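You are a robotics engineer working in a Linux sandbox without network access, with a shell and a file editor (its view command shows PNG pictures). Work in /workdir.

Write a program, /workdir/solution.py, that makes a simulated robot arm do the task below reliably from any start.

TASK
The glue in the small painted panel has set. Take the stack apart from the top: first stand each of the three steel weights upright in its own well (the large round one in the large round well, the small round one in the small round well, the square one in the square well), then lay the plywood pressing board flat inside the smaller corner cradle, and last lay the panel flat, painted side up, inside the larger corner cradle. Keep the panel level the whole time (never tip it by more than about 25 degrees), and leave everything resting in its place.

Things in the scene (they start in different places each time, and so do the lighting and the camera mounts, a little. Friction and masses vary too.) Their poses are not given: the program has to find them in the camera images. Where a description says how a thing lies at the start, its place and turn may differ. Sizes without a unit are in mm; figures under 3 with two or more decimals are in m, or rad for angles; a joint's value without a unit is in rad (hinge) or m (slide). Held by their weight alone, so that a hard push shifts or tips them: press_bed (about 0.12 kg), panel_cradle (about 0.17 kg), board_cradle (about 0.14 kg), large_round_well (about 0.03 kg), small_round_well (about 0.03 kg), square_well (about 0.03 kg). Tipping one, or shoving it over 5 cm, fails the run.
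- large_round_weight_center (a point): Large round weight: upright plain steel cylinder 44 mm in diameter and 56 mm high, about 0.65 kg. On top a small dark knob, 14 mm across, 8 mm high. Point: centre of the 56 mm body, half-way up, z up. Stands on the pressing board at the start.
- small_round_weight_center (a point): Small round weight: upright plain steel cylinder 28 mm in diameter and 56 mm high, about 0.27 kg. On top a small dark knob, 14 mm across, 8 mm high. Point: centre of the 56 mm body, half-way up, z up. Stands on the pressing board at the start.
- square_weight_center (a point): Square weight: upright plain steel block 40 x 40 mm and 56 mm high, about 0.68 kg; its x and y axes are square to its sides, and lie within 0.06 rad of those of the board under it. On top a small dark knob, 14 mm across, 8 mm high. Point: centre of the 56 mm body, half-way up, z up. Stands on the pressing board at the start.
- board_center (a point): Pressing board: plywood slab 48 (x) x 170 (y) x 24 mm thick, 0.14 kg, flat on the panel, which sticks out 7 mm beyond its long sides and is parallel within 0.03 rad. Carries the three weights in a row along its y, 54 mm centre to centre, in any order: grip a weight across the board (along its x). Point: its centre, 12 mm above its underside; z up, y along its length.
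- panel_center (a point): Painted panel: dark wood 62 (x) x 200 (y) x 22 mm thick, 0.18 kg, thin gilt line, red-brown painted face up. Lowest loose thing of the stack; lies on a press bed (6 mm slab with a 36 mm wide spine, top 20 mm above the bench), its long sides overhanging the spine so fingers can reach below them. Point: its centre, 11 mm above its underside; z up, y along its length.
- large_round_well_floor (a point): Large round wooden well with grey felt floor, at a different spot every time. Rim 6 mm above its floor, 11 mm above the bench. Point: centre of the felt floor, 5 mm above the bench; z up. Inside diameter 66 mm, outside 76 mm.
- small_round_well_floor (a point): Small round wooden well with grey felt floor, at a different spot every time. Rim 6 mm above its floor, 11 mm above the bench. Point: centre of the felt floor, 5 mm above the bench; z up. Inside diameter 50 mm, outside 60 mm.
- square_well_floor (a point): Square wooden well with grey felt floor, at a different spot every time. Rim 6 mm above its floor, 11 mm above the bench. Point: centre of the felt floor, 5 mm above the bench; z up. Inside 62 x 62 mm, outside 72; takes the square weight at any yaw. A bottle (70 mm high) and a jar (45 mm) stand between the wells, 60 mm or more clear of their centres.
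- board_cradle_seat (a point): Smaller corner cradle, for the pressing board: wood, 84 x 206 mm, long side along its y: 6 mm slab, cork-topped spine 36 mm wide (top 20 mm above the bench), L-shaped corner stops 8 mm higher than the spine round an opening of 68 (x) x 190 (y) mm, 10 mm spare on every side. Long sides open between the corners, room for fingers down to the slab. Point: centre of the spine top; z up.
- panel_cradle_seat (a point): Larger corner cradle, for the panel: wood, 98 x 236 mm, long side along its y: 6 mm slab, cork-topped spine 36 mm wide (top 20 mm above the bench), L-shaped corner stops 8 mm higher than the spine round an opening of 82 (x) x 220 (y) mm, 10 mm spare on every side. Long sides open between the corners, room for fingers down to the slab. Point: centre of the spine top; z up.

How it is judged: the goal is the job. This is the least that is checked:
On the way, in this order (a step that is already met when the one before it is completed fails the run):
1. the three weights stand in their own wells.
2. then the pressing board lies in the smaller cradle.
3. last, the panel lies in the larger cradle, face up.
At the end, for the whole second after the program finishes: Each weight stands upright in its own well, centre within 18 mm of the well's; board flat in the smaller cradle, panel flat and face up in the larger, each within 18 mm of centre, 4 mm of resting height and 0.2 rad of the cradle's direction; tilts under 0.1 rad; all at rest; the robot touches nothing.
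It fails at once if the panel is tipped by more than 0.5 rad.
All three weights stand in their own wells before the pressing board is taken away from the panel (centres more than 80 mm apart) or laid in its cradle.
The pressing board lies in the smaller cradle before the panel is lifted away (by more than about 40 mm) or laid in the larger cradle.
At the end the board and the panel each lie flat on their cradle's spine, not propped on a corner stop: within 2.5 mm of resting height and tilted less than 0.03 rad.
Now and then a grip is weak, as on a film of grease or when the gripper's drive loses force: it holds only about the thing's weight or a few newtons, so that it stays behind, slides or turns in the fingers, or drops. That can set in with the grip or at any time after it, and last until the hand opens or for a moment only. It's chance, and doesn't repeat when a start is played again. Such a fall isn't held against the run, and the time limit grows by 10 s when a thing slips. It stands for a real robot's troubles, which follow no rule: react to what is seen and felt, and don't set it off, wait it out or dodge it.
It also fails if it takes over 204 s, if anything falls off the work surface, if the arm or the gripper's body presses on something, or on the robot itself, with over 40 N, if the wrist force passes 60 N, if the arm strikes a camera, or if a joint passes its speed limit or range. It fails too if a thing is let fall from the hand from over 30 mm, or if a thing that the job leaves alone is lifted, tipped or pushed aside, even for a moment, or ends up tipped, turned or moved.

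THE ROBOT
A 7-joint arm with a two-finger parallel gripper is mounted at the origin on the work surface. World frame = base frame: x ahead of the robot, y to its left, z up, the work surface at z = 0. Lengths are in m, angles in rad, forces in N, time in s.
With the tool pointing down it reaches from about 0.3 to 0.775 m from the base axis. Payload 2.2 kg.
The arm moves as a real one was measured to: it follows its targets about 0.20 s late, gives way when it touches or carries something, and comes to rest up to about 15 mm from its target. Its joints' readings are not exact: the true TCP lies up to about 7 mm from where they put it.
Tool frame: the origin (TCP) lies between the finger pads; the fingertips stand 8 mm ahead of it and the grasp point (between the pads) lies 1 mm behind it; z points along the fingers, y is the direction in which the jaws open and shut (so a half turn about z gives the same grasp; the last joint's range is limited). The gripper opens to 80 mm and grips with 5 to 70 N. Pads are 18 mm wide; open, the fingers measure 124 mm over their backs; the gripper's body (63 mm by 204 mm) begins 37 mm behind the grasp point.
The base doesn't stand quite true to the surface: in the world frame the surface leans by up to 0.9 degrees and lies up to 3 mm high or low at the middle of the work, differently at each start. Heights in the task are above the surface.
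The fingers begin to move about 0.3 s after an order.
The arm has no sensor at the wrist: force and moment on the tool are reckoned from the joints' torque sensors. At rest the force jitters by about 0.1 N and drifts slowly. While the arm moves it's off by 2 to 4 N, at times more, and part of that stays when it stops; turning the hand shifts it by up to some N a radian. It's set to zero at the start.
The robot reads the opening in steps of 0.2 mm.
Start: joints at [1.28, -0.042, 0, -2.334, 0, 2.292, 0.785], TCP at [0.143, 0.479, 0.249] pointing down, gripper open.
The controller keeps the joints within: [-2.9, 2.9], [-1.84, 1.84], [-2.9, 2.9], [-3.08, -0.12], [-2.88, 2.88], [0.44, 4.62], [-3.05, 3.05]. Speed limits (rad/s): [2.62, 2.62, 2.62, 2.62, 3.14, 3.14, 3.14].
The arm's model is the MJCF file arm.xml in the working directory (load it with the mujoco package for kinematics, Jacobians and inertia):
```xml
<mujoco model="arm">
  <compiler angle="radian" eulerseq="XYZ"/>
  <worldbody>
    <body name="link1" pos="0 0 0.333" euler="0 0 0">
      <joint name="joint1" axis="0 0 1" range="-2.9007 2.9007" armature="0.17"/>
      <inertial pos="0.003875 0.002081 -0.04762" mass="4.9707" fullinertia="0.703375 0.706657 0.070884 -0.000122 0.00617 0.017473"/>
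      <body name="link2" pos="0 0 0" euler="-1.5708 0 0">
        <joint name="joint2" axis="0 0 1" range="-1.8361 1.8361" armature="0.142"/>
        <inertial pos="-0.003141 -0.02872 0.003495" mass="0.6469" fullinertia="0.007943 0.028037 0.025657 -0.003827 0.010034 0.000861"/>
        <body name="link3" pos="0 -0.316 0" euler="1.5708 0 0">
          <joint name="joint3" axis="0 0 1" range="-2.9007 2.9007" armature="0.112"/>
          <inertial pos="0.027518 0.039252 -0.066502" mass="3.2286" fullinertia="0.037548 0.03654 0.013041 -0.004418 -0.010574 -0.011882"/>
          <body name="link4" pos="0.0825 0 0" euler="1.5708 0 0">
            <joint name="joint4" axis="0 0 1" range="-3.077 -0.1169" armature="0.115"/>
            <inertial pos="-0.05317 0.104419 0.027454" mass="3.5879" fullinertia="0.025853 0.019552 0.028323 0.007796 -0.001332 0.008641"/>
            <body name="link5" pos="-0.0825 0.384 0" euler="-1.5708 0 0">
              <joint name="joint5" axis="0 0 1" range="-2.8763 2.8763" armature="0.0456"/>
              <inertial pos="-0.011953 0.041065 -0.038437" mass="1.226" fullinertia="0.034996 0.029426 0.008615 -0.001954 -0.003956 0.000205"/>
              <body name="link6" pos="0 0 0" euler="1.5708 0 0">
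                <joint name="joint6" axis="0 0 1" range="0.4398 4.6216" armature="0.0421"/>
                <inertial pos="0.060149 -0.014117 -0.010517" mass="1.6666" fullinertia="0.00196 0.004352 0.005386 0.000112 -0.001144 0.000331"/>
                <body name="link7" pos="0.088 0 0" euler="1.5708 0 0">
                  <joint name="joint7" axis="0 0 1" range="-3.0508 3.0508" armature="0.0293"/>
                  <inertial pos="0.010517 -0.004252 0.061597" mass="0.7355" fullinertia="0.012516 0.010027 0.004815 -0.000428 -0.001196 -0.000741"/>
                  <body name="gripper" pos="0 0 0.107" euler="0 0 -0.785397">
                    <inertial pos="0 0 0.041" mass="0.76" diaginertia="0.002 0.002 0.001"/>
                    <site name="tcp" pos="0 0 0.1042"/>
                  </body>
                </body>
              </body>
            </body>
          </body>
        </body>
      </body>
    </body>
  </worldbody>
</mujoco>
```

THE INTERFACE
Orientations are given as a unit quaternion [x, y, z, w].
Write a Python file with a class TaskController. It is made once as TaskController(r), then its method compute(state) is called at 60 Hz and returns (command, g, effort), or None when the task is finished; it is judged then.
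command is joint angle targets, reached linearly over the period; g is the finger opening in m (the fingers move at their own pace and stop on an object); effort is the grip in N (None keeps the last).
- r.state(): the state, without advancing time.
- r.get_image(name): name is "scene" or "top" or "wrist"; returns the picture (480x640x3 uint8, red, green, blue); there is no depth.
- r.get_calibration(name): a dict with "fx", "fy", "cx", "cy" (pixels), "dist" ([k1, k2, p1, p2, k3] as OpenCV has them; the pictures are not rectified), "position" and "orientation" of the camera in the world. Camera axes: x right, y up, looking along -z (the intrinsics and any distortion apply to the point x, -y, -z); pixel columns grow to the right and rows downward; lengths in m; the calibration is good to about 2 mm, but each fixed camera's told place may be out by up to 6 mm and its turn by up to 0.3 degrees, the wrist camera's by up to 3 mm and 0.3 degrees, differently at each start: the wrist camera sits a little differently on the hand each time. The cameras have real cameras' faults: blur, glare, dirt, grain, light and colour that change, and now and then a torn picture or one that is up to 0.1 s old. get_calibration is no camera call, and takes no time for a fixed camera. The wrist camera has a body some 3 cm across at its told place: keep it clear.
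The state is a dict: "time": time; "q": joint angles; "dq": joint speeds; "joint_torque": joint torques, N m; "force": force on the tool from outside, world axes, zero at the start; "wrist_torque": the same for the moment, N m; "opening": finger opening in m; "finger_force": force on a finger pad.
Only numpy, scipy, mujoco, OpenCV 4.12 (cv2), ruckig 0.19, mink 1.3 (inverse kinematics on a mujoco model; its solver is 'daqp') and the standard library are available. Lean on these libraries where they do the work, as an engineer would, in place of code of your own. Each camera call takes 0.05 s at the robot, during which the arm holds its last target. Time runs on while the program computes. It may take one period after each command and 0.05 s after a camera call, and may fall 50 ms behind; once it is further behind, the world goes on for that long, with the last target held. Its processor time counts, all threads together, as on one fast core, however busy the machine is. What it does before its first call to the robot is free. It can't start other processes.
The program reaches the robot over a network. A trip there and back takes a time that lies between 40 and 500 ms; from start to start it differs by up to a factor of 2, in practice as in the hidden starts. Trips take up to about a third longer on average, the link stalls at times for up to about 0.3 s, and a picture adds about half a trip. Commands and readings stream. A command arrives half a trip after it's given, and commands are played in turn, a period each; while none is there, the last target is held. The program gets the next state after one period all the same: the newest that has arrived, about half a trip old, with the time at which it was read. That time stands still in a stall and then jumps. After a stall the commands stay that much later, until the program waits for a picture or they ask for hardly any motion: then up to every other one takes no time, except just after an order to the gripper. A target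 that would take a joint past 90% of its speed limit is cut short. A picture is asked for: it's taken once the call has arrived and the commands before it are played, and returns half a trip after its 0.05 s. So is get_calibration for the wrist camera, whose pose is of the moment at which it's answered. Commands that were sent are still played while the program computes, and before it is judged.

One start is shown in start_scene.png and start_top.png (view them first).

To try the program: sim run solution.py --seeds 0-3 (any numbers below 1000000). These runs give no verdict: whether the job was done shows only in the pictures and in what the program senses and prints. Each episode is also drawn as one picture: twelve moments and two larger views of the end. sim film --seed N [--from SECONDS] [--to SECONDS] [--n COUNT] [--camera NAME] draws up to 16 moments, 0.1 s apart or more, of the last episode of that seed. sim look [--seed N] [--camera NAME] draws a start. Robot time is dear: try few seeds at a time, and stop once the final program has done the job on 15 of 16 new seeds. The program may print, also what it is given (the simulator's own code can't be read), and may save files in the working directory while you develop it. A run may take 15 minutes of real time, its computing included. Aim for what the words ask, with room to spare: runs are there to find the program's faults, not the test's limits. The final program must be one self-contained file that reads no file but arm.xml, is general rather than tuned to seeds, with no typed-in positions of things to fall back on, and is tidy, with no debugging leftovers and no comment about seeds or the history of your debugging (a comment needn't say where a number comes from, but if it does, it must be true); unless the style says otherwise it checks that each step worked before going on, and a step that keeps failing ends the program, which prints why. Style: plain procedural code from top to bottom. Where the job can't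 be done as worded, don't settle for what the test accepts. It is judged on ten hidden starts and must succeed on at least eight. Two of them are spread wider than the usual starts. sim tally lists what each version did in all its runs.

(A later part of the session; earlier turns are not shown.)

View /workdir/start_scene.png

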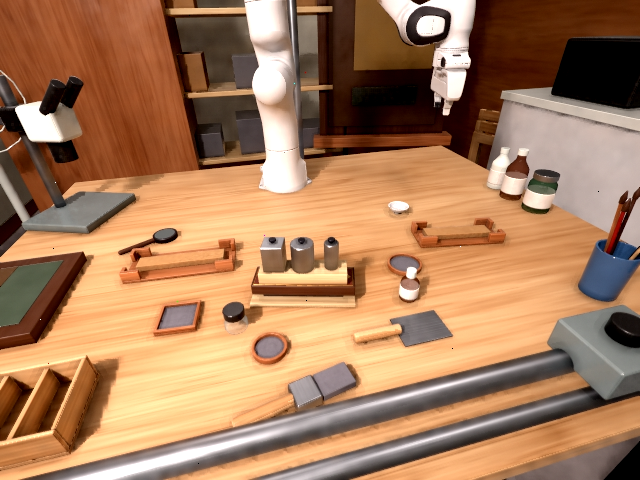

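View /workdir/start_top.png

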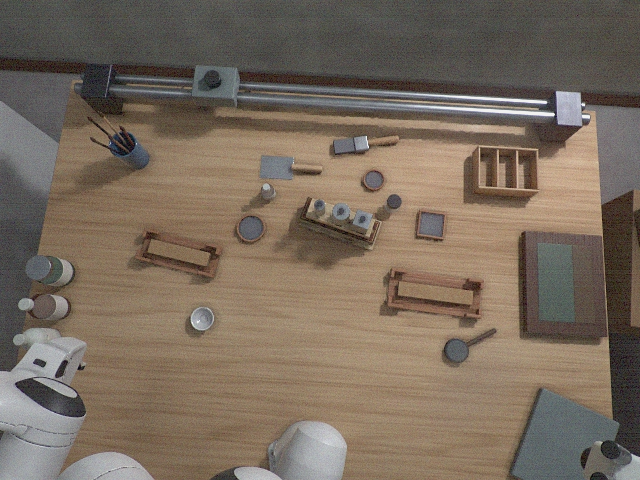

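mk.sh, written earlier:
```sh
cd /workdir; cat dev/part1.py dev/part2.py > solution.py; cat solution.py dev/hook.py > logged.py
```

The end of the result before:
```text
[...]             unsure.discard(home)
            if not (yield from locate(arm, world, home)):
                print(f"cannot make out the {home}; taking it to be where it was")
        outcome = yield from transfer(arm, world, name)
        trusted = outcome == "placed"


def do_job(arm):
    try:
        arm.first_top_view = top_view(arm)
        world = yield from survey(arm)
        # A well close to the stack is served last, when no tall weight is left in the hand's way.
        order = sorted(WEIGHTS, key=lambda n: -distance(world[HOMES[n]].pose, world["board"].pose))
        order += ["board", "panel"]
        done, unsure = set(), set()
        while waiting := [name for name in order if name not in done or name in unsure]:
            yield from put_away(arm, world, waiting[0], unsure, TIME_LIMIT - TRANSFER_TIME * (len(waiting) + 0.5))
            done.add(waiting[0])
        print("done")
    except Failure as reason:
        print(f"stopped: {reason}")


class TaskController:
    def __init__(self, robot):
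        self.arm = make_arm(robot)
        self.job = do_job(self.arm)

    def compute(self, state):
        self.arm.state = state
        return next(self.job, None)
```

```bash
cd /workdir && sh dev/mk.sh; cat dev/part1.py
```

```bash
cd /workdir && head -c 29000 dev/part2.py
```

```bash
cd /workdir && tail -c +29001 dev/part2.py; cat dev/hook.py; uptime; nproc
```

```text
"""Take a glue press apart: three weights to their wells, then board and panel to their cradles.

The top camera gives the rough layout. Each thing is then measured with the wrist camera by
fitting its known shape to the picture, is set down by touch, and is looked at again.
Steps that move the arm are generators which yield one command per control period.

A pose is [x, y, z, yaw, pitch, roll]; for a thing, z is the height of its underside.
"""
import functools
import itertools
from collections import namedtuple
from types import SimpleNamespace

import cv2
import mink
import mujoco
import numpy as np
import ruckig
from scipy.spatial.transform import Rotation

cv2.setNumThreads(1)


Thing = namedtuple("Thing", "shape pose")


class Failure(Exception):
    """The job cannot go on; the message says why."""


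# ---------------------------------------------------------------- shapes

def rectangle(width, length, x=0.0, y=0.0):
    return np.array([[1, 1], [-1, 1], [-1, -1], [1, -1]]) * [width / 2, length / 2] + [x, y]


def circle(diameter, y=0.0):
    angles = np.linspace(0, 2 * np.pi, 24, endpoint=False)
    return np.c_[np.cos(angles), np.sin(angles)] * diameter / 2 + [0, y]


def turn(angle):
    return np.array([[np.cos(angle), -np.sin(angle)], [np.sin(angle), np.cos(angle)]])


def wrap(angle, period):
    return (angle + period / 2) % period - period / 2


def rotation(pose):
    return Rotation.from_euler("ZYX", pose[3:]).as_matrix()


def to_world(pose, points):
    return points @ rotation(pose).T + pose[:3]


def to_local(pose, points):
    return (points - pose[:3]) @ rotation(pose)


def level_pose(x, y, z, yaw):
    return np.array([x, y, z, yaw, 0.0, 0.0])


def at_height(pose, z):
    return np.r_[pose[:2], z, pose[3:]]


def distance(a, b):
    """Level distance between two poses."""
    return np.linalg.norm(a[:2] - b[:2])


def outline(polygon, z, spacing=0.004):
    """Points along a polygon at height z, and the direction of the edge at each."""
    points, directions = [], []
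    for a, b in zip(polygon, np.roll(polygon, -1, axis=0)):
        length = np.linalg.norm(b - a)
        count = max(1, round(length / spacing))
        for k in range(count):
            points.append([*(a + (b - a) * (k + 0.5) / count), z])
            directions.append([*(b - a) / length, 0.0])
    return np.array(points), np.array(directions)


# Colours as features() gives them, relative to the bench: brightness, redness, warmth.
FELT = STEEL = (-0.2, -0.75, -0.75)
KNOB = (-0.6, -0.75, -0.75)
RIM = WOOD = (-0.38, 0.35, 0.11)
CORK = (-0.03, 0.18, 0.08)
PLYWOOD = (0.15, -0.25, 0.0)
DARK_WOOD = (-0.9, 0.25, -0.15)
PAINT = (-0.7, 0.9, 0.0)
# How the inside of an outline usually differs from its outside.
GREYER, REDDER, LESS_RED = (0, -0.7, -0.7), (-0.5, 0.85, 0), (0, -1, 0)
DARKER, LIGHTER, EITHER = (-1, 0, 0), (1, 0, 0), (0, 0, 0)


def make_shape(kind, solids, edges, patches, patch_height, period, **sizes):
    """solids: convex prisms (polygon, bottom, top). edges: anticlockwise outlines (polygon, z,
    contrast) that show in a picture. patches: (polygon, colour) as seen from above, lying about
    patch_height up. period: the turn after which it looks the same, None if it is round."""
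    points, directions = zip(*[outline(polygon, z) for polygon, z, _ in edges])
    contrasts = np.repeat([contrast for _, _, contrast in edges], [len(p) for p in points], axis=0)
    return SimpleNamespace(kind=kind, solids=solids, edges=edges, points=np.vstack(points),
                           directions=np.vstack(directions), contrasts=contrasts,
                           patches=patches, patch_height=patch_height, period=period, **sizes)


def weight_shape(polygon, width, mass, period):
    knob = circle(0.014)
    return make_shape("weight", [(polygon, 0, 0.056), (knob, 0.056, 0.064)],
                      [(0.985 * polygon, 0.056, GREYER), (knob, 0.061, DARKER)],
                      [(polygon, STEEL), (knob, KNOB)], 0.058, period,
                      width=width, height=0.056, mass=mass)


def toppled_shape(weight):
    """A weight on its side, its knob towards +y."""
    body, knob = rectangle(weight.width, 0.056), rectangle(0.014, 0.008, 0, 0.032)
    axis = weight.width / 2
    top = weight.width if weight.period else axis      # a cylinder's outline is level with its axis
    return make_shape("toppled", [(body, 0, top)], [(body, top, EITHER), (knob, axis, DARKER)],
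                      [(knob, KNOB), (body, STEEL)], top, 2 * np.pi, width=weight.width, mass=weight.mass)


def well_shape(inside, outside, period):
    return make_shape("well", [(outside, 0, 0.011)], [(inside, 0.011, LESS_RED), (outside, 0.011, EITHER)],
                      [(outside, RIM), (inside, FELT)], 0.009, period, seat=0.005)


def cradle_shape(width, length):
    slab, spine = rectangle(width, length), rectangle(0.036, length - 0.046)
    solids = [(slab, 0, 0.006), (spine, 0.006, 0.020)]
    edges = [(slab, 0.006, REDDER), (spine, 0.020, LIGHTER)]
    for sx, sy in itertools.product((-1, 1), repeat=2):
        for w, l in ((0.008, 0.038), (0.024, 0.008)):
            solids.append((rectangle(w, l, sx * (width - w) / 2, sy * (length - l) / 2), 0.006, 0.028))
        stop = np.array([[0, 0], [24, 0], [24, 8], [8, 8], [8, 38], [0, 38]]) / 1000
        edges.append((([width / 2, length / 2] - stop) * [sx, sy], 0.028, EITHER))
    return make_shape("cradle", solids, edges, [(slab, WOOD), (spine, CORK)], 0.018, np.pi, seat=0.020)


def slab_shape(width, length, height, mass, contrast, patches, lines=()):
    polygon = rectangle(width, length)
    edges = [(line, height, sense) for line, sense in ((polygon, contrast), *lines)]
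    return make_shape("slab", [(polygon, 0, height)], edges, patches, height, np.pi,
                      width=width, length=length, height=height, mass=mass)


GILT_LINE = ((rectangle(0.0554, 0.1930), LIGHTER), (rectangle(0.0526, 0.1904), DARKER))
SHAPES = {
    "large weight": weight_shape(circle(0.044), 0.044, 0.65, None),
    "small weight": weight_shape(circle(0.028), 0.028, 0.27, None),
    "square weight": weight_shape(rectangle(0.040, 0.040), 0.040, 0.68, np.pi / 2),
    "board": slab_shape(0.048, 0.170, 0.024, 0.14, LIGHTER,
                        [(rectangle(0.058, 0.184), DARK_WOOD), (rectangle(0.048, 0.170), PLYWOOD)]),
    "panel": slab_shape(0.062, 0.200, 0.022, 0.18, DARKER,
                        [(rectangle(0.062, 0.200), DARK_WOOD), (rectangle(0.050, 0.188), PAINT)], GILT_LINE),
    "large well": well_shape(circle(0.066), circle(0.076), None),
    "small well": well_shape(circle(0.050), circle(0.060), None),
    "square well": well_shape(rectangle(0.062, 0.062), rectangle(0.072, 0.072), np.pi / 2),
    "board cradle": cradle_shape(0.084, 0.206),
    "panel cradle": cradle_shape(0.098, 0.236),
    "press bed": make_shape("clutter", [(rectangle(0.080, 0.215), 0, 0.006), (rectangle(0.036, 0.190), 0.006, 0.020)],
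                            [(rectangle(0.080, 0.215), 0.006, EITHER)], [], 0.006, np.pi),
    "bottle": make_shape("clutter", [(circle(0.036), 0, 0.050), (circle(0.020), 0.050, 0.070)],
                         [(circle(0.020), 0.070, LIGHTER)],
                         [(circle(0.032), (-0.2, -0.2, -0.35)), (circle(0.016), (0.3, -0.7, -0.7))], 0.060, None),
    "jar": make_shape("clutter", [(circle(0.038), 0, 0.045)], [(circle(0.038), 0.045, DARKER)],
                      [(circle(0.036), (-1.0, -0.5, -0.7))], 0.045, None),
}
HOMES = {"large weight": "large well", "small weight": "small well", "square weight": "square well",
         "board": "board cradle", "panel": "panel cradle"}
WEIGHTS = ("large weight", "small weight", "square weight")
TOPPLED = {name: toppled_shape(SHAPES[name]) for name in WEIGHTS}
ROW = (-0.054, 0.0, 0.054)      # places of the weights along the board
PANEL_Z, BOARD_Z, WEIGHT_Z = 0.020, 0.042, 0.066      # undersides in the stack


def row_shape(order):
    """The three weights as one shape, standing along the board in the given order."""
    solids = [(polygon + [0, y], bottom, top)
              for name, y in zip(order, ROW) for polygon, bottom, top in SHAPES[name].solids]
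    patches = [(polygon + [0, y], colour)
               for name, y in zip(order, ROW) for polygon, colour in SHAPES[name].patches]
    edges = [(polygon + [0, y], z, contrast)
             for name, y in zip(order, ROW) for polygon, z, contrast in SHAPES[name].edges]
    return make_shape("stack", solids, edges, patches, 0.058, 2 * np.pi)


# ---------------------------------------------------------------- pictures

REACH = (0.28, 0.78)


def features(image):
    """Log brightness and two log colour ratios; the ratios hardly change in shadow."""
    log = np.log(image.astype(np.float32) + 8)
    return np.dstack([log.mean(axis=2), 3 * (log[..., 0] - log[..., 1]), 1.3 * (log[..., 0] - log[..., 2])])


def make_view(image, calibration):
    c = calibration
    return SimpleNamespace(
        features=features(image), position=np.array(c["position"]),
        axes=Rotation.from_quat(c["orientation"]).as_matrix() * [1, -1, -1],
        focal=np.array([c["fx"], c["fy"]]), centre=np.array([c["cx"], c["cy"]]), distortion=c["dist"])


def project(view, points):
    """Pixels of world points (cv2.projectPoints' lens model, without its slow Jacobian)."""
    local = (points - view.position) @ view.axes
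    depth = np.maximum(local[..., 2], 0.01)
    x, y = local[..., 0] / depth, local[..., 1] / depth
    k1, k2, p1, p2, k3 = view.distortion
    r2 = np.minimum(x * x + y * y, 1.2)
    gain = 1 + r2 * (k1 + r2 * (k2 + r2 * k3))
    return np.stack([x * gain + 2 * p1 * x * y + p2 * (r2 + 2 * x * x),
                     y * gain + 2 * p2 * x * y + p1 * (r2 + 2 * y * y)], axis=-1) * view.focal + view.centre


def sample(image, pixels):
    return cv2.remap(image, pixels.astype(np.float32), None, cv2.INTER_LINEAR, borderMode=cv2.BORDER_REPLICATE)


def plan_view(view, z, low, high, step):
    """The features resampled on the level plane at height z; columns run along x, rows along y."""
    x, y = np.meshgrid(np.arange(low[0], high[0], step), np.arange(low[1], high[1], step))
    pixels = project(view, np.dstack([x, y, np.full_like(x, z)]))
    pixels_per_step = step * view.focal[0] / (view.position[2] - z)
    return sample(cv2.GaussianBlur(view.features, (0, 0), 0.4 * pixels_per_step), pixels)


def draw_template(patches, yaw, step, margin):
    polygons = [polygon @ turn(yaw).T for polygon, _ in patches]
    half = np.ceil((np.abs(np.vstack(polygons)).max(axis=0) + margin) / step).astype(int)
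    size = 2 * half + 1
    fine = np.zeros((4 * size[1], 4 * size[0], 3), np.float32)
    for polygon, (_, colour) in zip(polygons, patches):
        cv2.fillConvexPoly(fine, np.round((polygon / step + half + 0.5) * 4 - 0.5).astype(np.int32), colour)
    return cv2.resize(fine, tuple(size), interpolation=cv2.INTER_AREA)


def correlate(plan, template):
    """Normalised correlation with the template centred on each cell of the plan."""
    rows, columns = template.shape[0] // 2, template.shape[1] // 2
    scores = cv2.matchTemplate(plan, template, cv2.TM_CCOEFF_NORMED)
    return np.pad(scores, ((rows, rows), (columns, columns)), constant_values=-1)


def best_peaks(scores, yaws, low, step, z, count):
    """(score, pose) of the best separate peaks within the arm's reach; one score map per yaw."""
    best, which = np.max(scores, axis=0), np.argmax(scores, axis=0)
    rows, columns = np.indices(best.shape)
    radius = np.hypot(low[0] + step * columns, low[1] + step * rows)
    best[(radius < REACH[0]) | (radius > REACH[1])] = -1
    peaks = []
    for _ in range(count):
        _, score, _, cell = cv2.minMaxLoc(best)
        peaks.append((score, level_pose(*(low + step * np.array(cell)), z, yaws[which[cell[::-1]]])))
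        cv2.circle(best, cell, int(0.045 / step), -1, -1)
    return peaks


def match_shape(view, shape, z, low, high, yaws, step, count=1):
    """Best places, by colour pattern, for a shape standing at height z with its centre in a region."""
    yaws = yaws if shape.period else [0.0]
    templates = [draw_template(shape.patches, yaw, step, 0.011) for yaw in yaws]
    border = np.max([t.shape[1::-1] for t in templates], axis=0) // 2 * step
    low, high = low - border, high + border + step
    plan = plan_view(view, z + shape.patch_height, low, high, step)
    rows, columns = np.round(border[::-1] / step).astype(int)
    scores = [correlate(plan, t)[rows:-rows, columns:-columns] for t in templates]
    return best_peaks(scores, yaws, low + border, step, z, count)


def all_yaws(shape, degrees):
    half = (shape.period or 1) / 2
    return np.arange(-half, half, np.radians(degrees))


def hidden(view, points, things):
    """Which world points lie behind a solid of one of the things."""
    result = np.zeros(len(points), bool)
    for shape, pose in things:
        start = to_local(pose, points)
        ray = to_local(pose, view.position) - start
        for polygon, bottom, top in shape.solids:
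            side = np.roll(polygon, -1, axis=0) - polygon
            normals = np.c_[side[:, 1], -side[:, 0]] / np.linalg.norm(side, axis=1)[:, None]
            offsets = np.r_[np.sum(normals * polygon, axis=1), top, -bottom] - 0.0002
            normals = np.vstack([np.c_[normals, np.zeros(len(side))], [0, 0, 1], [0, 0, -1]])
            rate = ray @ normals.T + 1e-12
            crossing = (offsets - start @ normals.T) / rate
            enter = np.where(rate < 0, crossing, 0).max(axis=1)
            result |= np.maximum(enter, 0) < np.where(rate > 0, crossing, 1).min(axis=1)
    return result


def in_clear_view(pixels):
    """Which wrist-camera pixels are inside the picture and not on the open fingers."""
    u, v = pixels.T
    return (u > 6) & (u < 633) & (v > 6) & (v < 473) & ~((v > 355) & ((u < 170) | (u > 425)))


def visible_edges(view, shape, pose, others):
    world = to_world(pose, shape.points)
    return in_clear_view(project(view, world)) & ~hidden(view, world, [(shape, pose), *others])


def edge_normals(view, pose, points, directions):
    """Pixels of a shape's edge points, and the inward normals there."""
    pixels = project(view, to_world(pose, points))
    tangents = project(view, to_world(pose, points + 0.001 * directions)) - pixels
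    return pixels, tangents[:, ::-1] * [1, -1] / (np.linalg.norm(tangents, axis=1)[:, None] + 1e-9)


def edge_contrast(change, expected):
    """Size of a change of features across an edge, discounted if it goes the wrong way."""
    return np.linalg.norm(change, axis=-1) + 0.85 * np.minimum(np.sum(change * expected, axis=-1), 0)


def slide_outline(view, shape, guess, reach, step=0.001):
    """The sideways shift of a shape that lays most of its outline on edges of the picture: (score, pose)."""
    grid = np.arange(-reach, reach, step)
    shifts = np.array(list(itertools.product(grid, grid, [0.0])))
    keep = slice(None, None, max(1, len(shape.points) // 60))
    _, normals = edge_normals(view, guess, shape.points[keep], shape.directions[keep])
    pixels = project(view, to_world(guess, shape.points[keep]) + shifts[:, None])
    blur = 0.5 + 500 * step
    smooth = cv2.GaussianBlur(view.features, (0, 0), blur)
    change = sample(smooth, pixels + 2 * blur * normals) - sample(smooth, pixels - 2 * blur * normals)
    contrast = edge_contrast(change, shape.contrasts[keep])
    scores = np.mean(contrast / (contrast + 0.2), axis=1)
    return scores.max(), guess + np.r_[shifts[scores.argmax()], 0, 0, 0]


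def find_edges(view, pixels, normals, expected, reach):
    """Offset along each inward normal to the most likely edge within reach pixels, and its contrast."""
    steps = np.arange(-reach - 2, reach + 3)
    line = pixels[:, None] + steps[None, :, None] * normals[:, None]
    along = normals[:, None, ::-1] * [1, -1]
    profile = np.mean([sample(view.features, line + k * along) for k in (-2, -1, 0, 1, 2)], axis=0)
    contrast = edge_contrast(profile[:, 2:] - profile[:, :-2], expected[:, None])
    inner, offsets = contrast[:, 1:-1], steps[2:-2]
    is_peak = (inner >= contrast[:, :-2]) & (inner >= contrast[:, 2:])
    best = np.argmax(is_peak * np.sqrt(inner) * np.exp(-0.5 * (offsets / reach) ** 2), axis=1)
    rows = np.arange(len(pixels))
    before, peak, after = (contrast[rows, best + k] for k in range(3))
    fraction = np.clip(0.5 * (before - after) / (before - 2 * peak + after - 1e-6), -0.5, 0.5)
    return offsets[best] + fraction, peak * is_peak[rows, best]


def fit_edges(view, shape, guess, others, z_sigma, tilt_sigma, reaches):
    """Fit a shape's edges to a wrist picture. Returns the pose and the share of edges found,
    in which the short ends of a long thing count as much as its sides."""
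    sigma = np.array([0.02, 0.02, z_sigma, 0.2 if shape.period else 1e-4, tilt_sigma, tilt_sigma])
    seen = visible_edges(view, shape, guess, others)
    if seen.mean() < 0.3:
        return guess, 0.0
    points, directions = shape.points[seen], shape.directions[seen]
    pose = guess.copy()
    for reach in reaches:
        pixels, normals = edge_normals(view, pose, points, directions)
        offsets, contrast = find_edges(view, pixels, normals, shape.contrasts[seen], reach)
        moved = [project(view, to_world(pose + nudge, points)) - pixels for nudge in 1e-5 * np.eye(6)]
        jacobian = np.sum(np.array(moved) * normals, axis=2).T / 1e-5
        change = np.zeros(6)
        for scale in (reach, reach / 2, reach / 3, reach / 4):
            errors = offsets - jacobian @ change
            trust = 0.1 * np.minimum(contrast / 0.2, 1) / (1 + (errors / scale) ** 2) ** 2
            change = np.linalg.solve(jacobian.T * trust @ jacobian + np.diag(sigma ** -2.0),
                                     jacobian.T * trust @ offsets + (guess - pose) / sigma ** 2)
        pose = pose + change
    found = (np.abs(offsets - jacobian @ change) < 1.5) & (contrast > 0.08)
    crosswise = np.abs(directions[:, 0]) > 0.7
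    support = np.sqrt(np.prod([found[k].sum() / max(k.sum(), 1) for k in (crosswise, ~crosswise)]))
    if shape.kind == "toppled":      # three sides of its outline also fit the felt of an empty well
        sides = [directions[:, 1] * sign > 0.7 for sign in (-1, 1)]
        support *= min([1.0] + [found[k].mean() / 0.5 for k in sides if k.any()])
    return pose, support


def along_sight(view, shape, pose, dz):
    """The pose raised by dz, moved so that it stays at the same place in the picture."""
    sight = to_world(pose, np.array([0, 0, shape.patch_height])) - view.position
    return pose + np.r_[sight / sight[2] * dz, 0, 0, 0]


def measure(view, shape, guess, others=(), reach=0.03, yaw_reach=0.14, z_sigma=0.01):
    """Find a shape near a guess in a wrist picture: (pose, colour score, share of edges found)."""
    yaws = guess[3] + np.linspace(-yaw_reach, yaw_reach, 2 * round(yaw_reach / 0.05) + 1)
    (score, rough), = match_shape(view, shape, guess[2], guess[:2] - reach, guess[:2] + reach, yaws, 0.002)
    rough[4:] = guess[4:]
    fits = [fit_edges(view, shape, along_sight(view, shape, rough, dz), others, z_sigma, 0.002,
                      (10, 8, 6, 4, 3, 3)) for dz in (0, -0.7 * z_sigma, 0.7 * z_sigma)]
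    # Colour misleads where steel stands on felt, so the outline is also searched for by itself.
    for start in (guess, np.r_[guess[:2], fits[0][0][2:]]):
        _, start = slide_outline(view, shape, start, min(reach, 0.02))
        fits.append(fit_edges(view, shape, start, others, z_sigma, 0.002, (4, 3, 3)))
    pose, support = max(fits, key=lambda fit: fit[1])
    return pose, score, support


def polish_leaning(view, shape, pose, others):
    """Refit a leaning slab from nearby heights and slopes, which one picture tells apart only weakly."""
    best = pose, 0.0
    for _ in range(3):
        starts = [along_sight(view, shape, best[0], dz) + [0, 0, 0, 0, 0, roll] for dz, roll in
                  ((0, 0), (-0.02, 0), (-0.01, 0), (0.01, 0), (0.02, 0), (0, -0.07), (0, 0.07))]
        fits = [fit_edges(view, shape, start, others, 0.02, 0.15, (6, 4, 3, 3)) for start in starts]
        best = max([best, *fits], key=lambda fit: fit[1])
    return best


def measure_leaning(view, shape, guess, others):
    """Find a slab that may lean on other things near a rough guess: (pose, share of edges found)."""
    rim = make_shape("slab", shape.solids, shape.edges[:1], shape.patches, shape.height, shape.period)
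    starts = [along_sight(view, shape, guess, dz) + [0, 0, 0, yaw, 0, roll] for dz, yaw, roll in itertools.product(
        (-0.02, 0.005, 0.03), (-0.16, -0.08, 0, 0.08, 0.16), (-0.3, -0.15, 0, 0.15, 0.3))]
    slid = sorted((slide_outline(view, rim, start, 0.045, 0.004) for start in starts), key=lambda s: -s[0])
    fits = [fit_edges(view, rim, start, others, 0.02, 0.15, (10, 8, 6, 4)) for _, start in slid[:8]]
    fits = [fit_edges(view, shape, start, others, 0.02, 0.15, (6, 4, 3, 3)) for start, _ in fits]
    return polish_leaning(view, shape, max(fits, key=lambda fit: fit[1])[0], others)
```

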